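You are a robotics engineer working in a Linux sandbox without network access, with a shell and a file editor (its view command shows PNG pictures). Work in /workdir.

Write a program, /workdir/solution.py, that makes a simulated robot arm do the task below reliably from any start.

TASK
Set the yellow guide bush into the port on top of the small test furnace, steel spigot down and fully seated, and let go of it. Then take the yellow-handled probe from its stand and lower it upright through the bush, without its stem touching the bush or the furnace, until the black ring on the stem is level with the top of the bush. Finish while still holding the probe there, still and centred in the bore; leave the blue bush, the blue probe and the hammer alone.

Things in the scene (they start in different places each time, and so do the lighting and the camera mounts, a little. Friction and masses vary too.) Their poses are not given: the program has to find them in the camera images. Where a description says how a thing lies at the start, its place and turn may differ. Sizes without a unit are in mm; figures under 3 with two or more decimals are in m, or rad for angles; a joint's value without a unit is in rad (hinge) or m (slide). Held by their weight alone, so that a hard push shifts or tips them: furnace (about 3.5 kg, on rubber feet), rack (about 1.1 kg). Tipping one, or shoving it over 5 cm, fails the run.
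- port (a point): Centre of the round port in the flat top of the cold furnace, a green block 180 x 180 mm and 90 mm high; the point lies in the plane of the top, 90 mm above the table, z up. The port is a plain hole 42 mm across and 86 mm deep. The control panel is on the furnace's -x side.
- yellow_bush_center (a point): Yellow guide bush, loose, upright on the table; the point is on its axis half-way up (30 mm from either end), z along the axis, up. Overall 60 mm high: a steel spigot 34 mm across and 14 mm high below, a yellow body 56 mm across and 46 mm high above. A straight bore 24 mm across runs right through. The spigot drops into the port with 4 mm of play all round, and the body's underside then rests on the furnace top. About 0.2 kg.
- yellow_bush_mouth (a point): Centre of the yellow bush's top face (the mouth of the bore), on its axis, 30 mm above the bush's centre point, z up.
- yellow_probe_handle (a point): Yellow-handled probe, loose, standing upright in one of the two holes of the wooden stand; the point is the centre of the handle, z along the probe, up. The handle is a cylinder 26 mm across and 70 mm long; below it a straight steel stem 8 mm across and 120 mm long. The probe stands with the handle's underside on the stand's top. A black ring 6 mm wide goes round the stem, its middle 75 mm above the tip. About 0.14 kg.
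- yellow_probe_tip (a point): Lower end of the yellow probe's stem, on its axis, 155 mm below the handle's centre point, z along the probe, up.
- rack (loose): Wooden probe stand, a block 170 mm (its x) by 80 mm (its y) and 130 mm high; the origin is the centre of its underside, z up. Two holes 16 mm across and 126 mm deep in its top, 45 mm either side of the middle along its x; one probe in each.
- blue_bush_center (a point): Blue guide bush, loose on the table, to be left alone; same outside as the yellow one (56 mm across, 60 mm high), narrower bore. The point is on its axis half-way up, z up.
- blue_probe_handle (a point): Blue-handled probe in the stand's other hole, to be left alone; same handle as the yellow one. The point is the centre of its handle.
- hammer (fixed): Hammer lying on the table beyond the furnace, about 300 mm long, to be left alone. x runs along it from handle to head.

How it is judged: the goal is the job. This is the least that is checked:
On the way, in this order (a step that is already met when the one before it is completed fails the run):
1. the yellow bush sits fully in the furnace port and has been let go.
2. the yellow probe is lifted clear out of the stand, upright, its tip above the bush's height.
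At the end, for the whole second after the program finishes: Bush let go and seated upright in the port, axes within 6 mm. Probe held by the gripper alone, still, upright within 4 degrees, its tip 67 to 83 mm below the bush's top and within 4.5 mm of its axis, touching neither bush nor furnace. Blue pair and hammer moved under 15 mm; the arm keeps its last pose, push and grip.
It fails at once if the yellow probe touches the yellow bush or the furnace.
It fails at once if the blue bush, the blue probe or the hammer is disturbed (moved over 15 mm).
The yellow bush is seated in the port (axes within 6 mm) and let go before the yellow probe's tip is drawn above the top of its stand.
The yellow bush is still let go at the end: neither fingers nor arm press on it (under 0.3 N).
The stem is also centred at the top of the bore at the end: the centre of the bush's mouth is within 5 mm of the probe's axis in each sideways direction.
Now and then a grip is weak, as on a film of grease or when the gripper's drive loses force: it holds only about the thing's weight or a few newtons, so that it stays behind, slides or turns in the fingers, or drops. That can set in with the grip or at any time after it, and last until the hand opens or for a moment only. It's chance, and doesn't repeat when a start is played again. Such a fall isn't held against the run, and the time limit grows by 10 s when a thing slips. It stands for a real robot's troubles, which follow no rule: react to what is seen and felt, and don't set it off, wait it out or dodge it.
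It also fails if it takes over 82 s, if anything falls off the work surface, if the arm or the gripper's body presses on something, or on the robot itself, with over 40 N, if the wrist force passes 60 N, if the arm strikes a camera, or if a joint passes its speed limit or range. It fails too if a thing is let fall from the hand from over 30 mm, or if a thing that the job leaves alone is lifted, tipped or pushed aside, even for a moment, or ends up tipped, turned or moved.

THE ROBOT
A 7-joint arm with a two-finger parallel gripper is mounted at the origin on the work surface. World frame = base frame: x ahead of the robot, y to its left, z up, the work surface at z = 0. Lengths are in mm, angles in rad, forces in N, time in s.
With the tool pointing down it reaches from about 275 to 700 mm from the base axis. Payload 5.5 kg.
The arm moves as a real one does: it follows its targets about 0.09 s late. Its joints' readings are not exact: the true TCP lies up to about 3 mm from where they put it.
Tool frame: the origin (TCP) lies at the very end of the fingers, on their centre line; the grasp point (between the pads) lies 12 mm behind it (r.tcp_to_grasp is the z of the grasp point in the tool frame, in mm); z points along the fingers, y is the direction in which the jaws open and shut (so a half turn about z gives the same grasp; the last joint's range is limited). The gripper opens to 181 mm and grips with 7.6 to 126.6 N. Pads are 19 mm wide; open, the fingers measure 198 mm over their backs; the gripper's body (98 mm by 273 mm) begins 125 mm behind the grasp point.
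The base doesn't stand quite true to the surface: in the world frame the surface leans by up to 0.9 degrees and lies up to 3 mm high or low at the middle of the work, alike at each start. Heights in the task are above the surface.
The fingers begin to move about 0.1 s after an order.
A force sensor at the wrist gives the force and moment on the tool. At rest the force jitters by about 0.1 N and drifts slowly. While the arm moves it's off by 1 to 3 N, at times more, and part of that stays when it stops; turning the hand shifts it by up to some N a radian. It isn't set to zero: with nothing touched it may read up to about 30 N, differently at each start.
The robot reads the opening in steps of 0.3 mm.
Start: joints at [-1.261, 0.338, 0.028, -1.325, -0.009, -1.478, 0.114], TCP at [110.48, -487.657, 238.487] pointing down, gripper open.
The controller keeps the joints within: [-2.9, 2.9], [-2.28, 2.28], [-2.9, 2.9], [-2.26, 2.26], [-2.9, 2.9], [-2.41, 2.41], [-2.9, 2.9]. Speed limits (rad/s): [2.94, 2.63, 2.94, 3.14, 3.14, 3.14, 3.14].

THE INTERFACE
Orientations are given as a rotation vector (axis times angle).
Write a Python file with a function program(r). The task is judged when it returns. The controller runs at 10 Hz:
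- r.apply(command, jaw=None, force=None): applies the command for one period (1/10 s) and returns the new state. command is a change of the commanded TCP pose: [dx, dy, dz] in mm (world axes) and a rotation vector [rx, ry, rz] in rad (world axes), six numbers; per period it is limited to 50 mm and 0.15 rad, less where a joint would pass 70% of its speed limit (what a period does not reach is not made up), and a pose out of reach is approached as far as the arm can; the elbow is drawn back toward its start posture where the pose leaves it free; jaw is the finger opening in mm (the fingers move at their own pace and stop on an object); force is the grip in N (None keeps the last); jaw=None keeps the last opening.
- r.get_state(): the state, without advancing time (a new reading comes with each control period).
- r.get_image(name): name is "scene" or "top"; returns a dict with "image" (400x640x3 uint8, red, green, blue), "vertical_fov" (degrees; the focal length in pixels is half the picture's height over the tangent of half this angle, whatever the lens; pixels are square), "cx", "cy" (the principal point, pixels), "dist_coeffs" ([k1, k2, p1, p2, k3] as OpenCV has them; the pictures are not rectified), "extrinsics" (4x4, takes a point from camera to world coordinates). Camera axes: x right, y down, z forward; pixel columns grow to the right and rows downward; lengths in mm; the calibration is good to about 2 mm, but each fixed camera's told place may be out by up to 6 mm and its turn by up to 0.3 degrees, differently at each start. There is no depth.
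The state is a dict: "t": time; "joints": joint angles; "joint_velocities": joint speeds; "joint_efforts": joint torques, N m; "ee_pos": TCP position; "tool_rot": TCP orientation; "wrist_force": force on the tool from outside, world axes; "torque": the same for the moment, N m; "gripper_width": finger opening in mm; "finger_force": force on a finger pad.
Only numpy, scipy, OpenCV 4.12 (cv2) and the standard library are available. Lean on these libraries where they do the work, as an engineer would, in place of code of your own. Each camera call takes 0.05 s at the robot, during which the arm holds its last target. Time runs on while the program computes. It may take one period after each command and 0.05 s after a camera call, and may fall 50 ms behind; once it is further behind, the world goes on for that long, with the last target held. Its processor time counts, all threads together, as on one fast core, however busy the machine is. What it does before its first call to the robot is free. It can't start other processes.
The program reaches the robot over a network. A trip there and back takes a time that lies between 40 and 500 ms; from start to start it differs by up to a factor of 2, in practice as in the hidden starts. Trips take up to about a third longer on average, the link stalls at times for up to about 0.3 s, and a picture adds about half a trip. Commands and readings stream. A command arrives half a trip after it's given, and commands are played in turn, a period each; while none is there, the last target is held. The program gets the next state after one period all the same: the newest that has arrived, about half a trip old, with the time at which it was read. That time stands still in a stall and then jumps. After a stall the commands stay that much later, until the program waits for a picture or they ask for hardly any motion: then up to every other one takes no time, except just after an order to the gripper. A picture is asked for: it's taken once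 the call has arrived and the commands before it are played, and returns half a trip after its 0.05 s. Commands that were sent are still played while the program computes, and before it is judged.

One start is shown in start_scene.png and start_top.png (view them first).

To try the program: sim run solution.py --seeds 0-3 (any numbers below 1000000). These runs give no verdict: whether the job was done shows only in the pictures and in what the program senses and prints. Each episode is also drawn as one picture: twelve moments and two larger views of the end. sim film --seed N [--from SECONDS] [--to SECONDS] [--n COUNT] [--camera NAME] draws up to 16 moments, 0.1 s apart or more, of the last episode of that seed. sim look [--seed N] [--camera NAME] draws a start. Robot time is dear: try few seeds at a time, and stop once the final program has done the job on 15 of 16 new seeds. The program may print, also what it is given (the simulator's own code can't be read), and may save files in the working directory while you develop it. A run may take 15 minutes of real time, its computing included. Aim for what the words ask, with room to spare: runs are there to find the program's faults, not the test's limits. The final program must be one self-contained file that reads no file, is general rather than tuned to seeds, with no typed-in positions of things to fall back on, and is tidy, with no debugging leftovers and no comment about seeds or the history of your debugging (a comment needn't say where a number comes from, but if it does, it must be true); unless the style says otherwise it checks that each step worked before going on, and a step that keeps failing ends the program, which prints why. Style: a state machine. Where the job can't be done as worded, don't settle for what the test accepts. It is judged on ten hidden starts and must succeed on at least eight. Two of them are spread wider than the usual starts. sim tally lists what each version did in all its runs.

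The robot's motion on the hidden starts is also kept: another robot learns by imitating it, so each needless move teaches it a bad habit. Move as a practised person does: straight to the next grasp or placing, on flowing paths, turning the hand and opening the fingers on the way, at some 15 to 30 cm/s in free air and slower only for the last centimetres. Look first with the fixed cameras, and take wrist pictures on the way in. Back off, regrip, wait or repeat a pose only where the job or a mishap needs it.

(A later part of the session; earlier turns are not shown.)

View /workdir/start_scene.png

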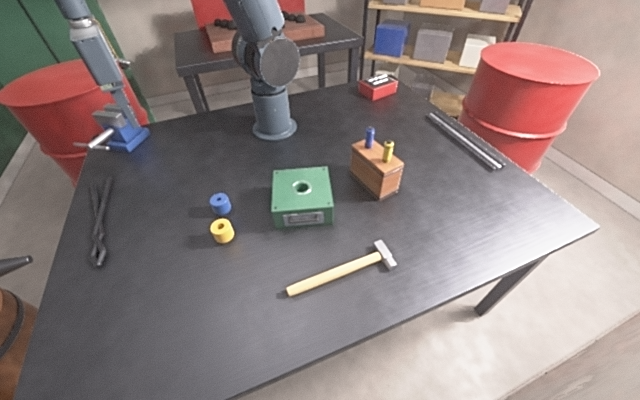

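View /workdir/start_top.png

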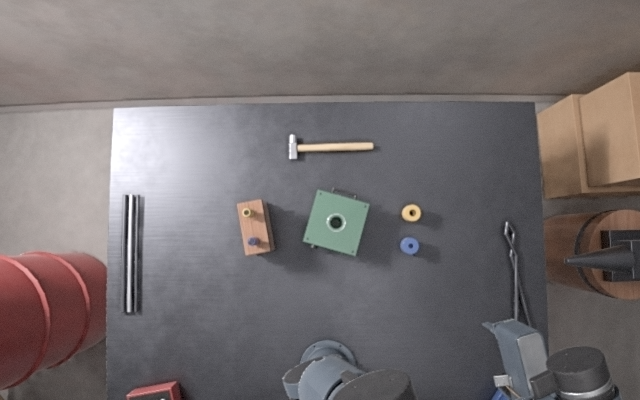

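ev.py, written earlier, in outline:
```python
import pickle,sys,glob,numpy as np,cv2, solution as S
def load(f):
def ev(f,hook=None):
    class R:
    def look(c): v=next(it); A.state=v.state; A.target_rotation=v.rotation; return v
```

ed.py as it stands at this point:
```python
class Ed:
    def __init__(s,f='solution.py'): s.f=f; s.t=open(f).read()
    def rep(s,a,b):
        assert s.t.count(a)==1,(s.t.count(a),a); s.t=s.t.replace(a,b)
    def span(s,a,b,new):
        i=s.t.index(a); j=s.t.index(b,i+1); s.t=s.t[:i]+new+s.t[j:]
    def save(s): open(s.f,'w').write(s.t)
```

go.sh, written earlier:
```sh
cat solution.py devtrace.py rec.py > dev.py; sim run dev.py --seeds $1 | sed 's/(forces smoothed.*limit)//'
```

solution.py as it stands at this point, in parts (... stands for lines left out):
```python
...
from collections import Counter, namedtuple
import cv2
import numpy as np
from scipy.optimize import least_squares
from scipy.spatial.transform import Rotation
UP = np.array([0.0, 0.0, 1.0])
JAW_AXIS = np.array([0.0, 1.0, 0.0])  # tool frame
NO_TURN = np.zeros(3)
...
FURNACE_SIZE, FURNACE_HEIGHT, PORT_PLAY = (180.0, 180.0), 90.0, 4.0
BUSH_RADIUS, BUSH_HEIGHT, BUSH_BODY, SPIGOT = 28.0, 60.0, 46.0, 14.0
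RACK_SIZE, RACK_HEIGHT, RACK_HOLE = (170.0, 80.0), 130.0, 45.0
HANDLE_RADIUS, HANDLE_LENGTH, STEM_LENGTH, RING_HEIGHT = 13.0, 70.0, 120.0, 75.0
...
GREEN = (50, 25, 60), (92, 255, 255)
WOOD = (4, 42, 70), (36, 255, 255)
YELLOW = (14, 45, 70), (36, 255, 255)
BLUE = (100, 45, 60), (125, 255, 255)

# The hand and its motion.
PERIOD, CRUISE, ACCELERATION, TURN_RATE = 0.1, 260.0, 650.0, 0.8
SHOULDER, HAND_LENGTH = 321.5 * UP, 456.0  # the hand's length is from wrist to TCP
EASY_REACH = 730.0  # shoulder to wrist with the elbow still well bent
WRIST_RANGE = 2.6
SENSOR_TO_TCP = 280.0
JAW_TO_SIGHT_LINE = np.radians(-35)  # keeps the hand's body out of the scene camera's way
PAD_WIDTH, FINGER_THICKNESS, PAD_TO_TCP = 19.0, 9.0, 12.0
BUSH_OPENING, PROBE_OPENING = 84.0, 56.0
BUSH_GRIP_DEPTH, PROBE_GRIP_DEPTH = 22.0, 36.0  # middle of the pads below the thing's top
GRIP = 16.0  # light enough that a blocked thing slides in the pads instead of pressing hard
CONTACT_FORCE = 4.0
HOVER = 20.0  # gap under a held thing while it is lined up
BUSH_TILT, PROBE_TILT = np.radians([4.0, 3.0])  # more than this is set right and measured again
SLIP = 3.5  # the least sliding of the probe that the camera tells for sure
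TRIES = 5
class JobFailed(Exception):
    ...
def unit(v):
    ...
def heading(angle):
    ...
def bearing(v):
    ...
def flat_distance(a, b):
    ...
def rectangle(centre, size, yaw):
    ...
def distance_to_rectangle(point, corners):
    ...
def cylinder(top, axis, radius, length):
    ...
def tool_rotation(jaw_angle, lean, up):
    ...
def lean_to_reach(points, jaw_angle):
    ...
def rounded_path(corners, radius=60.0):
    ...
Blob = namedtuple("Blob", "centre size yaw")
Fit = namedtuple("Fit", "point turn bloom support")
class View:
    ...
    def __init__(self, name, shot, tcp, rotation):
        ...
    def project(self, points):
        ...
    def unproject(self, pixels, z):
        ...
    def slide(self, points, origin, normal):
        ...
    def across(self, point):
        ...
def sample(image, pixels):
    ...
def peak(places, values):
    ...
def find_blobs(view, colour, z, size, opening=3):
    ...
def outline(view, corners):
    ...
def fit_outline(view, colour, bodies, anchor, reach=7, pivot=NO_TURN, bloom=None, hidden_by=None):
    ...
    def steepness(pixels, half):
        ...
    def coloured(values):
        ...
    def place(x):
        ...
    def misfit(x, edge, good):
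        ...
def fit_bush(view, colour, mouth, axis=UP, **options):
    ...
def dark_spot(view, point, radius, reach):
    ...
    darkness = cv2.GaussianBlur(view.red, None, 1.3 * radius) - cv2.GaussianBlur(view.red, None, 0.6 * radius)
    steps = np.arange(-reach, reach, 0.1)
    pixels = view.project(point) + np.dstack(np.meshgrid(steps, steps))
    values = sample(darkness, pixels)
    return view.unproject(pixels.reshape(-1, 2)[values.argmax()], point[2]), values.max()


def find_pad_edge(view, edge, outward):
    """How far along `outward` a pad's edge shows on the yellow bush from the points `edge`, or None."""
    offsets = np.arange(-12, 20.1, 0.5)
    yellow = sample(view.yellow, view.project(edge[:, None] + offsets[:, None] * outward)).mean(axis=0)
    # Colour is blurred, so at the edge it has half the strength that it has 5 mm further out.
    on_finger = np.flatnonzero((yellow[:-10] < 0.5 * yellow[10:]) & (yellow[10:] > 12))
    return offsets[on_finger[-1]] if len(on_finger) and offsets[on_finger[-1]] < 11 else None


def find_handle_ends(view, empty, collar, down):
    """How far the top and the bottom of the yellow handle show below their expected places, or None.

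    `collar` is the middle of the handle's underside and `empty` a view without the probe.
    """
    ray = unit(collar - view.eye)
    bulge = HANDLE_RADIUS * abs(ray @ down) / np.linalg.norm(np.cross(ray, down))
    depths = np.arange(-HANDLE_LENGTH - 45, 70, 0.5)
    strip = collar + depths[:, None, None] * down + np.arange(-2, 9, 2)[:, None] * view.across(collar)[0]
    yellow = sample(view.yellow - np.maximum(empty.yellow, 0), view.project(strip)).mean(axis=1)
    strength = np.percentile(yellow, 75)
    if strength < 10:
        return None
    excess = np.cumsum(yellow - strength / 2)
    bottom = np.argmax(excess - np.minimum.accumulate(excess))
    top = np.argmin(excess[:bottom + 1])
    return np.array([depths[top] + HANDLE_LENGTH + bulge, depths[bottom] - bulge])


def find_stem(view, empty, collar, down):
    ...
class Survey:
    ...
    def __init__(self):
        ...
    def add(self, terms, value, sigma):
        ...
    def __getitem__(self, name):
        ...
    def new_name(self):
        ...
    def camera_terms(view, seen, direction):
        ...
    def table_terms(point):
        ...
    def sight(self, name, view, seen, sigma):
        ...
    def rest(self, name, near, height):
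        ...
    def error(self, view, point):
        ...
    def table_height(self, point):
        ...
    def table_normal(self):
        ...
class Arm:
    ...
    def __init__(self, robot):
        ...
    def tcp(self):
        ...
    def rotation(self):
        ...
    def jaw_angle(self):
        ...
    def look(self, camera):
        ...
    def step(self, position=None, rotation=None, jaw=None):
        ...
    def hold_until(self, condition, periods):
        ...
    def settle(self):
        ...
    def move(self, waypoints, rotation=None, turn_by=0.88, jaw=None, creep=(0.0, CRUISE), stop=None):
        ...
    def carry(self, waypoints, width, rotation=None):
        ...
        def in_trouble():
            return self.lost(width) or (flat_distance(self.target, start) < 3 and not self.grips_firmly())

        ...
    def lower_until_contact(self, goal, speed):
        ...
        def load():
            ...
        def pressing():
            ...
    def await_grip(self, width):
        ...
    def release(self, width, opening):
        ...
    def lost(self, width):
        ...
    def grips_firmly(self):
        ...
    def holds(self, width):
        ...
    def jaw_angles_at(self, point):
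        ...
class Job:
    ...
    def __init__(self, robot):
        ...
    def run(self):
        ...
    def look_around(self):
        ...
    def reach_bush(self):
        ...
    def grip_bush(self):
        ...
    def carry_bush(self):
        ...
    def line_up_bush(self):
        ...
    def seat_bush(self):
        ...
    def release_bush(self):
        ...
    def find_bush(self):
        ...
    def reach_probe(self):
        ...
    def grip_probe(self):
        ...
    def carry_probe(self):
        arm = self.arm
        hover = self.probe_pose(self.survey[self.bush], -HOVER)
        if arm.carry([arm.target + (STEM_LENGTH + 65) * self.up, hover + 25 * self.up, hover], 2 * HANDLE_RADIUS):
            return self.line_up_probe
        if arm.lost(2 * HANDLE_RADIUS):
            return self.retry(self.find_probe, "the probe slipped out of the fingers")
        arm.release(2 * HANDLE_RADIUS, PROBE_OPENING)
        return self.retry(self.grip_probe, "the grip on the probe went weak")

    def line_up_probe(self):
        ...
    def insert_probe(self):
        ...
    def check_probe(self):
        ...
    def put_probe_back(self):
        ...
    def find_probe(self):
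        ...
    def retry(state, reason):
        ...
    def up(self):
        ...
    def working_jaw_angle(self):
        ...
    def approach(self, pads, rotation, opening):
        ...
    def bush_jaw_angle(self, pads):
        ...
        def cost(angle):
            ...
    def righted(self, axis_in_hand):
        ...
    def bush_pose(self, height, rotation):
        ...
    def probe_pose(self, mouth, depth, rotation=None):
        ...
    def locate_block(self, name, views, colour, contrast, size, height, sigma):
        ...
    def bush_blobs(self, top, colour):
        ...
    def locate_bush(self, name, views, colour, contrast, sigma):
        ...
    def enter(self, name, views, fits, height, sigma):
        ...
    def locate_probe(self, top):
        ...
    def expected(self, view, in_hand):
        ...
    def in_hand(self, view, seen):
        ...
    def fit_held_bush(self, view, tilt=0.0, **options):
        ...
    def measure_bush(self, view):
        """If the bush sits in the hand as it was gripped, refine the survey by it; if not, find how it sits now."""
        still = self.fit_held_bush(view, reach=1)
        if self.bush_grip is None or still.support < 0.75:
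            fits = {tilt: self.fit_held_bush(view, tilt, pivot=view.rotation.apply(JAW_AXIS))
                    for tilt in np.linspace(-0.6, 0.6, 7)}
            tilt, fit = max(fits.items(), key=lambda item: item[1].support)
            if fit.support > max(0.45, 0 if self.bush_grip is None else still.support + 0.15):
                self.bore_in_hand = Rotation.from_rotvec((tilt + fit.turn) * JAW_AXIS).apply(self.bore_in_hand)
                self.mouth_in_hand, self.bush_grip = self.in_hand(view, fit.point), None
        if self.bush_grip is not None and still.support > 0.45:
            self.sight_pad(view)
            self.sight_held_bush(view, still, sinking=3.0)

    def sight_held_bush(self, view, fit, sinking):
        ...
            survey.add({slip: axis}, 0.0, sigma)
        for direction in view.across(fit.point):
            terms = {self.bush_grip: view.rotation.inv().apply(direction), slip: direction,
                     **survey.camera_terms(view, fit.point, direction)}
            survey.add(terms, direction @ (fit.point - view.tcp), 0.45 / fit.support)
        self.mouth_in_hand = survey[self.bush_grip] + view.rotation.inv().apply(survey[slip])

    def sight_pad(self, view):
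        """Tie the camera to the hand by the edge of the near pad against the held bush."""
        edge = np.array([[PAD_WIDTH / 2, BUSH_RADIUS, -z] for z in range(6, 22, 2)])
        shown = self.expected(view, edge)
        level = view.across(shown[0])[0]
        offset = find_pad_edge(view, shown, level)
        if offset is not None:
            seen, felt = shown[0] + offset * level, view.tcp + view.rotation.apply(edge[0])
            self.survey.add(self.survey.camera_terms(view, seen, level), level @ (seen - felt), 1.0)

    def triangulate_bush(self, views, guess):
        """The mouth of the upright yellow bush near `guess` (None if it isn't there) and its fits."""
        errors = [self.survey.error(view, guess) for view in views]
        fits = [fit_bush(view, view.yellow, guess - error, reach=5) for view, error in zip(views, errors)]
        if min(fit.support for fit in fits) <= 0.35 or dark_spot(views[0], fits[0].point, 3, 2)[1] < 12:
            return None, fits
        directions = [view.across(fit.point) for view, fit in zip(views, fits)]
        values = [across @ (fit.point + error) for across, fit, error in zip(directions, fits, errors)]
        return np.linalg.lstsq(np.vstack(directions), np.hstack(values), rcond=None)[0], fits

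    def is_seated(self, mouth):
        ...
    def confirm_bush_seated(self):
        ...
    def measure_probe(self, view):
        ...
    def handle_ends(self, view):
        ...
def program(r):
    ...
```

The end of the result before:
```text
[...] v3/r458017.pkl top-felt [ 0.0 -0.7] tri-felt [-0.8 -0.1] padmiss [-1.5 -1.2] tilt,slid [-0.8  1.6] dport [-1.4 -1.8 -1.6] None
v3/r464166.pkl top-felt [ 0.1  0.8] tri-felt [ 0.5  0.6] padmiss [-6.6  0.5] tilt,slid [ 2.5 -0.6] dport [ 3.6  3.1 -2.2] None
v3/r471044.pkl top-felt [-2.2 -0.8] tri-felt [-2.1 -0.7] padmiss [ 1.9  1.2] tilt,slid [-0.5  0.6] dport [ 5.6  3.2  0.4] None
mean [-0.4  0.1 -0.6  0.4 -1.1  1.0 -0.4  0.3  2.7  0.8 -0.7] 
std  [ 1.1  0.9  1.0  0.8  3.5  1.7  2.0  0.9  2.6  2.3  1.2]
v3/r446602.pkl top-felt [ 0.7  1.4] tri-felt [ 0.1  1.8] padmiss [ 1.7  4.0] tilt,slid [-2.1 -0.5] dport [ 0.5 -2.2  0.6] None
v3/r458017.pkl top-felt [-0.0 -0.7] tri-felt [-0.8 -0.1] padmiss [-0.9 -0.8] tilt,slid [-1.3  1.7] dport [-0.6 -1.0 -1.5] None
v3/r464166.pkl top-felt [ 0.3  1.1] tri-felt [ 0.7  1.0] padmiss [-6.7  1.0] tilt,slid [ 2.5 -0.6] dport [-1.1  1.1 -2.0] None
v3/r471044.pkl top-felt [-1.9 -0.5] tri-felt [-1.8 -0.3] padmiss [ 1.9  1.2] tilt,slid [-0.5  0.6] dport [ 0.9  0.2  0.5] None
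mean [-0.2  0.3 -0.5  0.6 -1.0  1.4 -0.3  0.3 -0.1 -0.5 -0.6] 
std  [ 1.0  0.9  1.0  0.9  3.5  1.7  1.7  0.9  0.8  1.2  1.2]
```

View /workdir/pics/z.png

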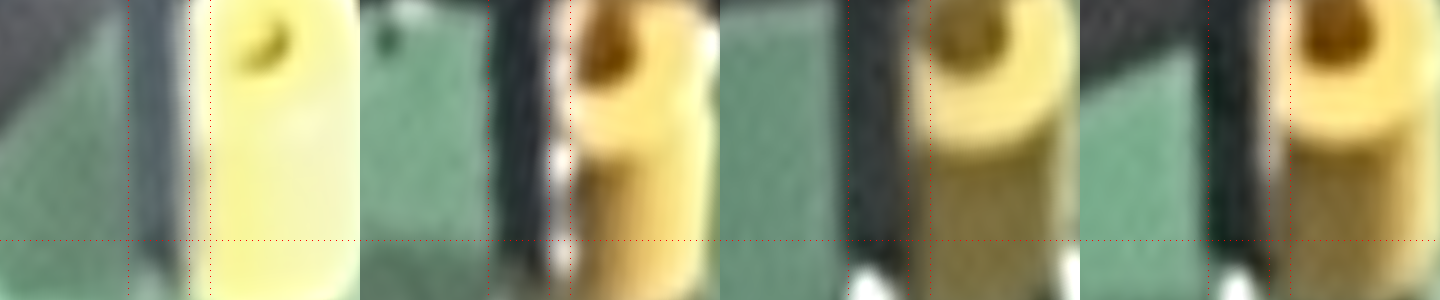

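```bash
cd /workdir; cat > t7.py <<'E'
from ev import *
ims=[];fin=[]
fs=S.find_stem
def st(v,empty,c,d,*a):
    r=fs(v,empty,c,d,*a); o=np.arange(-25,25,.25); z=np.arange(-30,160,.25); l=v.across(c)[0]
    P=v.project(c+z[:,None,None]*d+o[:,None]*l)
    a=S.sample(v.rgb,P); b=128+2*S.sample(v.rgb-empty.rgb,P)
    for im in(a,b):
        for k in range(120,600,8): im[k,int(((r[0]+(r[1]-r[0])*(k-120)/480-c-z[k]*d)@l+25)*4)]=(255,0,0)
    ims.append(np.hstack([a,b]).clip(0,255).astype(np.uint8)); return r
S.find_stem=st
he=S.Job.handle_ends
def h(j,v):
    if j.handle_top is not None:
        m=j.survey[j.bush]; c=m-j.survey.error(v,m); P=v.project(c+np.arange(60,-20,-.2)[:,None,None]*j.up+np.arange(-40,40,.2)[:,None]*v.across(c)[0])
        im=S.sample(v.rgb,P); im[::8,200]=(255,0,0); fin.append(im.clip(0,255).astype(np.uint8))
    return he(j,v)
S.Job.handle_ends=h
all_(sys.argv[1:]); cv2.imwrite('pics/z.png',np.vstack([np.hstack(ims),np.hstack(fin)])[...,::-1])
E
python3 t7.py data/v3/*.pkl >/dev/null
```

View /workdir/pics/z.png

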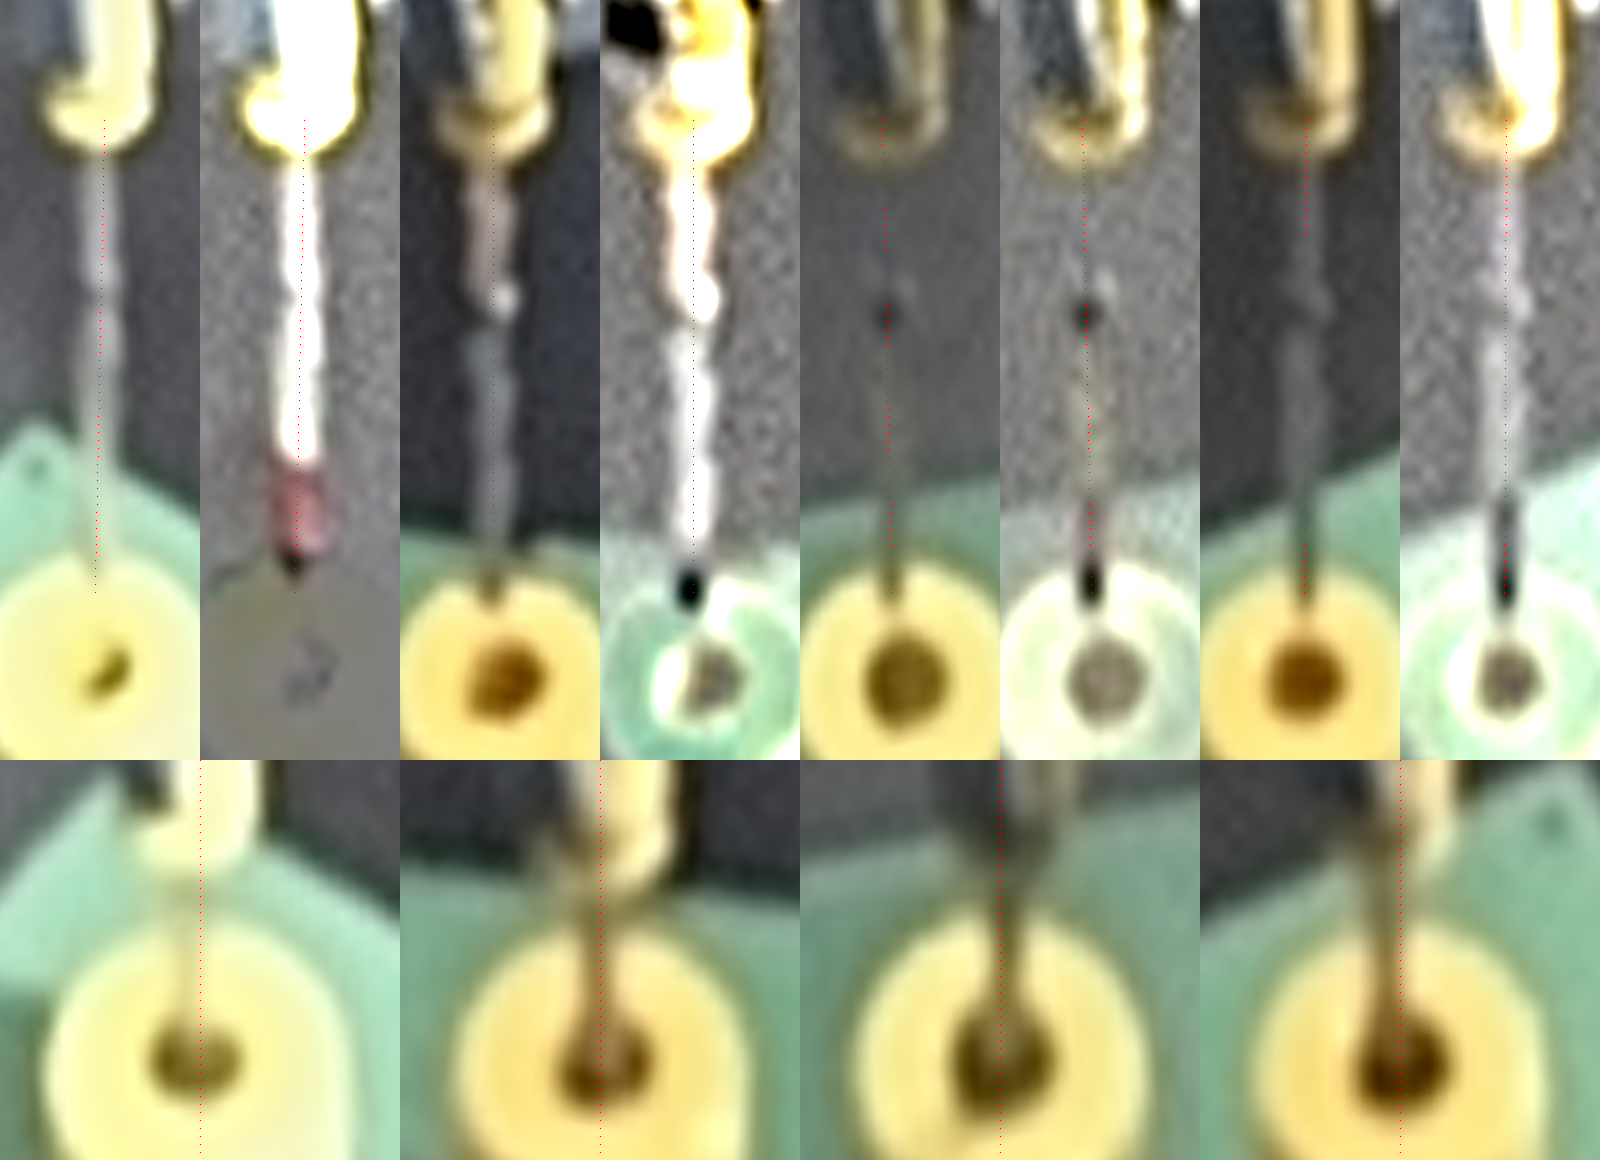

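```bash
cd /workdir; python3 - <<'E'
from ed import Ed
e=Ed()
if 'find_finger_edge' not in e.t:
    e.span("def find_pad_edge","def find_handle_ends",'''def find_finger_edge(view, edge, inward):
    """How far along `inward` from the points `edge` the green furnace gives way to a finger, or None."""
    offsets = np.arange(-16, 16.1, 0.5)
    pixels = view.project(edge[:, None] + offsets[:, None] * inward)
    green = sample(view.green, pixels).mean(axis=0)
    if green[:8].mean() - green[-16:-8].mean() < 10:
        return None
    return peak(offsets, -np.gradient(sample(view.rgb, pixels)[..., 1].mean(axis=0) + 2 * green))


''')
    e.span("    def sight_pad","    def triangulate_bush",'''    def sight_finger(self, view):
        """Tie the camera to the hand by the outer edge of the near finger against the furnace."""
        edge = np.array([[-PAD_WIDTH / 2, BUSH_RADIUS + FINGER_THICKNESS, -z] for z in range(5, 26, 2)])
        shown = self.expected(view, edge)
        level = view.across(shown[0])[0]
        offset = find_finger_edge(view, shown, level)
        if offset is not None:
            seen, felt = shown[0] + offset * level, view.tcp + view.rotation.apply(edge[0])
            self.survey.add(self.survey.camera_terms(view, seen, level), level @ (seen - felt), 0.8)

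''')
    e.rep("self.sight_pad(view)","self.sight_finger(view)")
    e.save()
E
sed -i 's/sight_pad/sight_finger/g' devtrace.py; python3 ev.py data/v3/*.pkl
cat > tip.py <<'E'
from ev import *
for f in sys.argv[1:]:
    L,V=load(f); s0=V[-1].state; t=RV(s0['tool_rot']).inv().apply([0,0,-154.])-[0,0,12]
    tip=lambda s:s['ee_pos']+RV(s['tool_rot']).apply(t)
    P=np.array([tip(e[1])-tip(s0) for e in L[V[-2].i-3:]]); print(f); print(P.T[:2]); print((P.T[2]-75).astype(int))
    g=V[-3]; Q=np.array([np.r_[tip(e[1])-tip(g.state),e[1]['wrist_force']-g.state['wrist_force']] for e in L[g.i+2:g.i+16]]); print('lift');print(Q.T[:5])
E
python3 tip.py data/v3/*.pkl
```

```text
v3/r446602.pkl top-felt [ 0.7  1.5] tri-felt [ 0.2  1.9] padmiss [ 2.1  3.6] tilt,slid [-3.5 -0.9] dport [-1.6 -3.0  0.6] None
v3/r458017.pkl top-felt [ 0.0 -0.6] tri-felt [-0.8 -0.0] padmiss [-1.5 -1.2] tilt,slid [-0.8  1.6] dport [-1.6 -2.0 -1.6] None
v3/r464166.pkl top-felt [ 0.2  1.0] tri-felt [ 0.6  0.8] padmiss [-5.8  0.5] tilt,slid [ 1.5 -3.0] dport [ 1.1  2.0 -2.1] None
v3/r471044.pkl top-felt [-2.0 -0.5] tri-felt [-1.9 -0.4] padmiss [ 1.9  1.2] tilt,slid [-0.5  0.6] dport [ 2.0  1.0  0.5] None
mean [-0.2  0.3 -0.5  0.6 -0.8  1.0 -0.8 -0.4 -0.0 -0.5 -0.7] 
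std  [ 1.0  0.9  1.0  0.9  3.2  1.7  1.8  1.7  1.6  2.1  1.2]
data/v3/r446602.pkl
[[ 1.8 -0.7 -2.8 -1.0 -1.0 -0.8  0.7  0.7  0.2  1.0  1.8  1.3  0.9  0.7  0.7  0.7  0.8  0.9  0.7  0.5  0.4  0.4  0.4  0.0 -0.3  0.0  0.0]
 [-0.2 -0.0  0.7  0.5  0.5  0.1  0.2  0.1 -2.2 -2.9 -2.2 -1.9 -1.4 -0.8 -0.5 -0.2 -0.2 -0.1 -0.1 -0.1 -0.0  0.0  0.1  0.0 -0.1  0.0  0.0]]
[ 29  18  14  16  16  17  16  11   8   4  -1  -6 -12 -18 -23 -29 -33 -38 -45 -51 -56 -61 -66 -72 -74 -75 -75]
lift
[[ -0.0  -0.0  -2.6  -3.7  -2.5  -1.9  -1.8  -2.6  -3.4  -1.3   3.4   9.5  19.2  31.2]
 [  0.0   0.0  -1.8  -3.2  -3.3  -4.4  -3.3  -1.5  -0.1  -1.7  -7.8 -17.3 -32.3 -50.5]
 [ -0.0  -0.0   0.6   8.8  25.5  47.7  73.3  98.9 125.5 145.7 164.2 175.1 181.5 182.7]
 [ -0.2   0.7  -0.3  -0.2   0.0  -0.4  -0.6   0.1  -0.6  -1.4  -0.0  -0.6  -0.9  -0.6]
 [  0.0  -0.7   0.0   1.2   1.2  -0.8   0.6   0.5   1.1   0.0   0.8   1.5   1.1   2.0]]
data/v3/r458017.pkl
[[ 1.3 -2.1 -2.6 -1.0 -1.0 -0.6 -0.6 -1.1 -1.5 -0.8 -0.1  0.3  0.3  0.5  0.7  1.0  1.2  1.1  0.7  0.5  0.5 -0.6  1.1  0.5 -0.1 -0.5  0.0  0.0]
 [-4.9 -4.0 -4.3 -3.8 -3.8 -2.7 -3.6 -4.8 -3.6 -2.8 -2.3 -1.9 -1.6 -1.6 -1.6 -1.6 -1.5 -1.4 -1.2 -1.1 -1.1 -0.6 -1.1 -0.9 -0.6 -0.4  0.0  0.0]]
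[ 32  23  20  20  20  20  18  12   6   1  -1  -6 -11 -15 -20 -25 -29 -35 -42 -45 -45 -56 -59 -64 -70 -73 -75 -75]
lift
[[ -0.0  -0.3  -4.3  -3.0  -2.4  -3.4  -3.7  -3.3  -2.8  -3.4  -3.4  -2.4  -6.0  -9.3]
 [ -0.0   0.2  -3.0  -3.8  -4.9  -2.8  -0.7  -1.0  -2.0  -6.2 -18.6 -30.9 -52.1 -82.1]
 [  0.0  -0.0   2.8  16.4  35.0  59.9  86.6 112.8 139.0 154.9 166.6 177.9 183.4 183.5]
 [  0.2   1.6   0.9   0.1  -0.2  -0.1   0.6  -0.5   0.8  -0.5   0.2   0.4  -0.7   0.4]
 [ -0.2   0.3   0.0  -0.5  -0.4  -1.5   0.2  -0.2   1.6   2.5   0.3   1.4   0.3   1.7]]
data/v3/r464166.pkl
[[-1.9 -2.2 -3.6 -3.0 -3.0 -2.8 -2.7 -1.9 -1.4  1.9  1.0  0.4  0.7  1.0  1.2  0.9  0.6  0.5  0.5  0.5  0.4  0.4  0.4  0.0 -0.3  0.0  0.0]
 [ 0.3 -1.8 -3.1 -3.4 -3.4 -3.4 -3.3 -3.2 -1.4  0.5  1.5  2.2  1.1 -1.1 -2.3 -1.4 -0.9 -0.6 -0.4 -0.3 -0.2 -0.1  0.0  0.0 -0.0  0.0  0.0]]
[ 35  27  19  17  17  17  17  16  10   5  -1  -6 -12 -17 -22 -28 -34 -40 -46 -51 -56 -62 -67 -72 -75 -75 -75]
lift
[[ -0.0  -0.0  -4.1  -4.1  -2.9  -3.8  -4.5  -3.8  -3.8  -2.4  -1.6   0.6   5.4   7.4]
 [ -0.0  -0.0  -2.9  -4.4  -5.0  -3.5  -0.7  -0.5  -1.3  -3.1 -11.1 -24.5 -41.1 -62.6]
 [ -0.0  -0.0   0.9  10.9  29.5  52.4  80.0 102.1 126.1 148.1 162.7 170.4 178.2 182.1]
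 [ -0.1   0.1  -0.7   0.0  -0.3  -0.7  -1.6  -0.6  -1.4  -0.1   0.2  -0.5   1.0  -0.0]
 [ -0.0  -0.0   0.5   1.4   0.9   2.0   0.7  -0.5   0.5   0.7   0.6   1.0   1.2   0.8]]
data/v3/r471044.pkl
[[ 2.0  0.8 -0.2  0.8  0.8  0.9  1.6  0.8 -0.6 -0.1  0.7  0.5  0.6  0.7  1.0  1.2  1.1  0.7  0.4  0.4  0.3  0.5  0.5  0.4  0.1 -0.3  0.0  0.0]
 [-0.6 -0.9 -1.2 -1.2 -1.2 -1.2 -1.2  0.5  2.3  1.4  0.0 -0.7 -1.3 -1.8 -2.3 -1.9 -1.2 -0.7 -0.4 -0.3 -0.2 -0.1 -0.1 -0.0  0.0  0.0  0.0  0.0]]
[ 34  25  21  20  20  20  20  13   7   4   0  -4  -9 -13 -18 -22 -28 -34 -40 -45 -51 -56 -61 -66 -71 -74 -75 -75]
lift
[[  0.0   0.0  -2.6  -4.3  -2.3  -3.7  -4.7  -4.2  -3.8  -3.4  -3.8  -2.5  -0.8  -3.6]
 [ -0.0  -0.0  -1.7  -4.0  -4.6  -3.9  -0.8  -0.4  -0.5  -2.6 -10.5 -26.2 -39.6 -65.2]
 [  0.0  -0.0   0.2   8.4  25.5  47.3  73.4 100.2 124.1 148.0 161.7 171.5 181.5 183.1]
 [ -0.1  -0.2  -0.4  -0.5   0.3   0.8  -0.9  -0.1  -0.1   1.2   0.1  -0.9   1.6  -1.7]
 [  0.1   0.1  -0.6   1.2   1.5  -0.4   1.1   0.9   0.7   0.9   1.9  -0.7   3.1  -0.8]]
```

```bash
cd /workdir; python3 - <<'E'
from ed import Ed
e=Ed()
if 'LIFT_DRIFT' not in e.t:
    e.rep('''        if arm.carry([arm.target + (STEM_LENGTH + 65) * self.up, hover + 25 * self.up, hover], 2 * HANDLE_RADIUS):''',
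'''        line = arm.target + LIFT_DRIFT * heading(bearing(arm.target))
        way = [line + 12 * self.up, line + (STEM_LENGTH + 65) * self.up, hover + 25 * self.up, hover]
        if arm.carry(way, 2 * HANDLE_RADIUS):''')
    e.rep("WRIST_RANGE = 2.6\n","LIFT_DRIFT = 3.0  # the rising hand trails toward the base by this much\nWRIST_RANGE = 2.6\n")
    e.rep("flat_distance(self.target, start) < 3 and","flat_distance(self.target, start) < 8 and self.target[2] - start[2] < 105 and")
    e.save()
E
cp solution.py v4.py; sh go.sh 4-11 | grep -vE "table|stem [0-9]|drawn|printed| ends|grip sup"; python3 ev.py data/r*.pkl
```

```text
seed 4: ran (19.7 s, 0.13 s of it while the program computed)
  peaks : {'wrist_N': 3.98, 'joint_speed': 0.24}
      3.9  held sup 0.88 b0.23 [3.02 0.71]
      7.2  held sup 0.95 b0.05 [-0.21 -1.66]
      7.2  pad -3.2483752880511165
      7.2 hover [  5.17   0.01 -32.24] [-0.  0. -1.] port [608.75  -5.81  91.62]  None
      8.6 seat None None [-0.21 -0.29 -1.55]
     12.0 lean -0.18
     12.6  from above [ 0.2  -1.77 -0.  ]
     12.6 SEATED True [ 1.36 -2.14 -0.34] [0.73 0.72] felt-seen [-0.63  1.17 -0.63]
     15.9 probe True pad miss [ 7.36 -0.   -3.15] stem [-5.07 -3.48  0.12] tip-mouth [-1.08 -1.45 24.24] ff 16
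    done: the bush is seated and the probe is held at its mark
     18.4 FINAL tip [ -0.22   0.47 -75.09] slid 1.0 ff 16
    log 447649
seed 5: ran (18.25 s, 0.12 s of it while the program computed)
  peaks : {'wrist_N': 7.28, 'joint_speed': 0.24}
      3.8  held sup 0.87 b0.39 [-0.13  0.36]
      6.2  held sup 0.85 b0.35 [ 2.1  -4.25]
      6.2  pad -0.9800280632653056
      6.2 hover [  4.23  -0.   -30.58] [ 0. -0. -1.] port [512.56 -54.72  91.15]  None
      7.5 seat None None [-0.36 -0.3  -1.84]
     10.9 lean -0.10
     11.3  from above [ 0.36 -1.04  0.  ]
     11.3 SEATED True [ 1.32 -1.42 -0.22] [0.86 0.65] felt-seen [-0.76  0.73 -1.04]
     14.7 probe True pad miss [ 2.19 -0.    3.77] stem [-0.34 -0.21 -0.  ] tip-mouth [ 1.15  0.25 17.17] ff 16
    done: the bush is seated and the probe is held at its mark
     16.9 FINAL tip [ -0.36   0.41 -74.99] slid 2.1 ff 16
    log 456580
seed 6: ran (19.81 s, 0.23 s of it while the program computed)
  peaks : {'wrist_N': 32.44, 'joint_speed': 0.23}
      4.4  held sup 0.92 b0.15 [-1.47 -0.64]
      7.5  held sup 0.71 b0.00 [-0.45 -1.92]
      7.5  pad -0.3728364280727032
      7.5 hover [  1.2    0.03 -31.93] [ 0.  0. -1.] port [477.6   78.67  90.55]  free 0.85
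      9.2 seat [ -3.   3.  32. 859. 937. 119.] None [ 0.   -0.28 -1.05]
     12.2 lean -0.22
     12.9  from above [-1.42 -0.53 -0.  ]
     12.9 SEATED True [-2.17 -0.17  2.12] [0.92 0.58] felt-seen [ 1.29  0.34 -4.13]
     16.0 probe True pad miss [ 0.85 -0.   -1.17] stem [-1.24 -1.06  0.  ] tip-mouth [-1.17 -1.74 21.91] ff 16
    done: the bush is seated and the probe is held at its mark
     18.5 FINAL tip [ -0.58   0.49 -75.11] slid -0.4 ff 16
    log 483740
seed 7: ran (17.91 s, 0.12 s of it while the program computed)
  peaks : {'wrist_N': 5.14, 'joint_speed': 0.25}
      3.8  held sup 0.93 b0.12 [ 0.93 -0.15]
      6.7  held sup 0.79 b0.11 [-0.92 -3.45]
      6.7  pad -2.8038811855538355
      6.7 hover [  4.62   0.03 -29.78] [ 0.  0. -1.] port [485.58 130.64  90.88]  None
      8.1 seat None None [-0.35 -0.45 -1.85]
     10.9 lean -0.16
     11.4  from above [-1.17 -1.78 -0.  ]
     11.4 SEATED True [-0.37 -1.79 -0.76] [0.85 0.51] felt-seen [ 0.59  0.78 -0.45]
     14.3 probe True pad miss [ 2.54  0.   -0.  ] stem [-1.63 -0.6   0.01] tip-mouth [ 0.32 -0.69 21.76] ff 16
    done: the bush is seated and the probe is held at its mark
     16.6 FINAL tip [ -0.37  -0.03 -75.07] slid 0.0 ff 16
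    log 443442
seed 8: ran (18.29 s, 0.25 s of it while the program computed)
  peaks : {'wrist_N': 4.08, 'joint_speed': 0.23}
      4.0  held sup 0.89 b0.18 [-2.35 -0.49]
      7.3  held sup 0.71 b-0.03 [ 2.28 -3.23]
      7.3  pad 0.2651172904673511
      7.3 hover [  3.52   0.   -31.85] [-0. -0. -1.] port [571.81 135.91  91.66]  free 0.74
      8.8 seat None None [-0.39 -0.42 -1.96]
     11.5 lean -0.26
     12.1  from above [ 0.67 -2.46  0.  ]
     12.1 SEATED True [ 2.63 -4.1   1.22] [0.67 0.81] felt-seen [-0.95  2.27 -1.77]
     14.7 probe True pad miss [-0.03  0.   -0.76] stem [-0.79 -0.15  0.  ] tip-mouth [-1.11 -1.28 22.31] ff 16
    done: the bush is seated and the probe is held at its mark
     17.0 FINAL tip [ -0.26   0.   -75.16] slid 1.0 ff 16
    log 478566
seed 9: ran (18.07 s, 0.12 s of it while the program computed)
  peaks : {'wrist_N': 3.75, 'joint_speed': 0.3}
      3.3  held sup 0.92 b0.25 [4.13 0.34]
      6.8  held sup 0.89 b0.28 [ 0.17 -1.44]
      6.8  pad -0.48201366270584767
      6.8 hover [  1.46  -0.01 -32.76] [ 0. -0. -1.] port [462.33  80.94  92.17]  None
      8.3 seat None None [-0.68 -0.42 -2.1 ]
     11.4 lean -0.22
     11.8  from above [-0.79 -1.31  0.  ]
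     11.8 SEATED True [ 0.73 -2.36 -0.84] [0.95 0.87] felt-seen [ 0.41  1.53 -0.43]
     14.7 probe True pad miss [2.88 0.   2.37] stem [-2.69 -1.24  0.02] tip-mouth [-0.93 -0.07 19.43] ff 16
    done: the bush is seated and the probe is held at its mark
     16.8 FINAL tip [ -0.38   0.36 -75.15] slid 0.8 ff 16
    log 456955
seed 10: ran (19.27 s, 0.12 s of it while the program computed)
  peaks : {'wrist_N': 4.43, 'joint_speed': 0.25}
      4.0  held sup 0.91 b0.05 [1.14 1.6 ]
      7.0  held sup 0.81 b-0.23 [ 0.76 -1.18]
      7.0  pad 0.7068911674822149
      7.0 hover [  0.07  -0.   -34.2 ] [ 0. -0. -1.] port [508.84 -57.58  90.4 ]  None
      8.5 seat None None [-0.32 -0.29 -1.82]
     11.9 lean -0.18
     12.4  from above [-0.93 -1.    0.  ]
     12.4 SEATED True [-0.41 -1.39 -0.67] [0.88 0.77] felt-seen [ 0.69  1.04 -0.89]
     15.7 probe True pad miss [-0.34 -0.    0.18] stem [-0.43 -0.13 -0.  ] tip-mouth [-1.18 -1.6  20.5 ] ff 16
    done: the bush is seated and the probe is held at its mark
     17.9 FINAL tip [  0.1    1.75 -75.1 ] slid 0.6 ff 16
    log 483381
seed 11: ran (18.52 s, 0.13 s of it while the program computed)
  peaks : {'wrist_N': 32.92, 'joint_speed': 0.28}
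      3.4  held sup 0.84 b0.29 [ 0.69 -0.12]
      6.6  held sup 0.94 b0.51 [-0.85 -1.93]
      6.6  pad -5.897271976628239
      6.6 hover [  7.06   0.01 -31.57] [ 0. -0. -1.] port [428.01  96.12  89.63]  None
      8.2 seat [   0.    2.   34. 1019.   41. -133.] None [-0.13 -0.51 -1.57]
     11.4 lean -0.10
     11.9  from above [-0.74 -1.22  0.  ]
     11.9 SEATED True [-0.56 -1.22  0.08] [0.81 0.84] felt-seen [ 0.5   0.55 -1.45]
     15.0 probe True pad miss [ 2.97  0.   -0.33] stem [0.09 0.08 0.  ] tip-mouth [ 2.48  0.68 21.28] ff 16
    done: the bush is seated and the probe is held at its mark
     17.2 FINAL tip [ -0.34   0.23 -75.01] slid 2.1 ff 16
    log 453535
8 run
r443442.pkl top-felt [-1.3  0.8] tri-felt [-0.9  0.4] padmiss [ 2.6 -0.5] tilt,slid [-2.0 -0.0] dport [ 1.8  1.5 -1.4] None
r446602.pkl top-felt [ 0.7  1.5] tri-felt [ 0.2  1.9] padmiss [ 2.1  3.6] tilt,slid [-3.5 -0.9] dport [-1.6 -3.0  0.6] None
r447649.pkl top-felt [-0.5  1.4] tri-felt [-0.1  1.3] padmiss [ 7.6 -3.6] tilt,slid [-6.5  1.1] dport [ 3.2  0.4 -0.4] None
r453535.pkl top-felt [-0.8  0.3] tri-felt [-0.6  0.2] padmiss [ 2.3 -0.3] tilt,slid [ 0.5  2.5] dport [ 4.2  3.2 -1.2] None
r456580.pkl top-felt [ 0.1  1.0] tri-felt [ 0.1  1.0] padmiss [ 1.7  3.9] tilt,slid [-0.5  1.5] dport [ 0.9  1.0  0.7] None
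r456955.pkl top-felt [-0.5  0.7] tri-felt [-1.1  1.1] padmiss [ 1.7  2.4] tilt,slid [-2.1  0.7] dport [ 0.1 -2.8 -0.9] None
r458017.pkl top-felt [ 0.0 -0.6] tri-felt [-0.8 -0.0] padmiss [-1.5 -1.2] tilt,slid [-0.8  1.6] dport [-1.6 -2.0 -1.6] None
r464166.pkl top-felt [ 0.2  1.0] tri-felt [ 0.6  0.8] padmiss [-5.8  0.5] tilt,slid [ 1.5 -3.0] dport [ 1.1  2.0 -2.1] None
r471044.pkl top-felt [-2.0 -0.5] tri-felt [-1.9 -0.4] padmiss [ 1.9  1.2] tilt,slid [-0.5  0.6] dport [ 2.0  1.0  0.5] None
r478566.pkl top-felt [ 0.2  2.3] tri-felt [ 0.1  2.4] padmiss [-1.2 -0.7] tilt,slid [-0.6  0.4] dport [-2.0  2.8  0.1] None
r483381.pkl top-felt [-0.9  0.1] tri-felt [-1.2  0.4] padmiss [-0.2  0.2] tilt,slid [-1.1  0.7] dport [ 0.1 -1.8  0.2] None
r483740.pkl top-felt [-1.3 -0.5] tri-felt [-1.3 -0.4] padmiss [ 0.7 -2.2] tilt,slid [-0.7 -0.1] dport [ 0.1  1.4  0.7] None
mean [-0.5  0.6 -0.6  0.7  1.0  0.3 -1.4  0.4  0.7  0.3 -0.4] 
std  [ 0.8  0.9  0.7  0.8  3.0  2.1  2.0  1.3  1.8  2.1  1.0]
```

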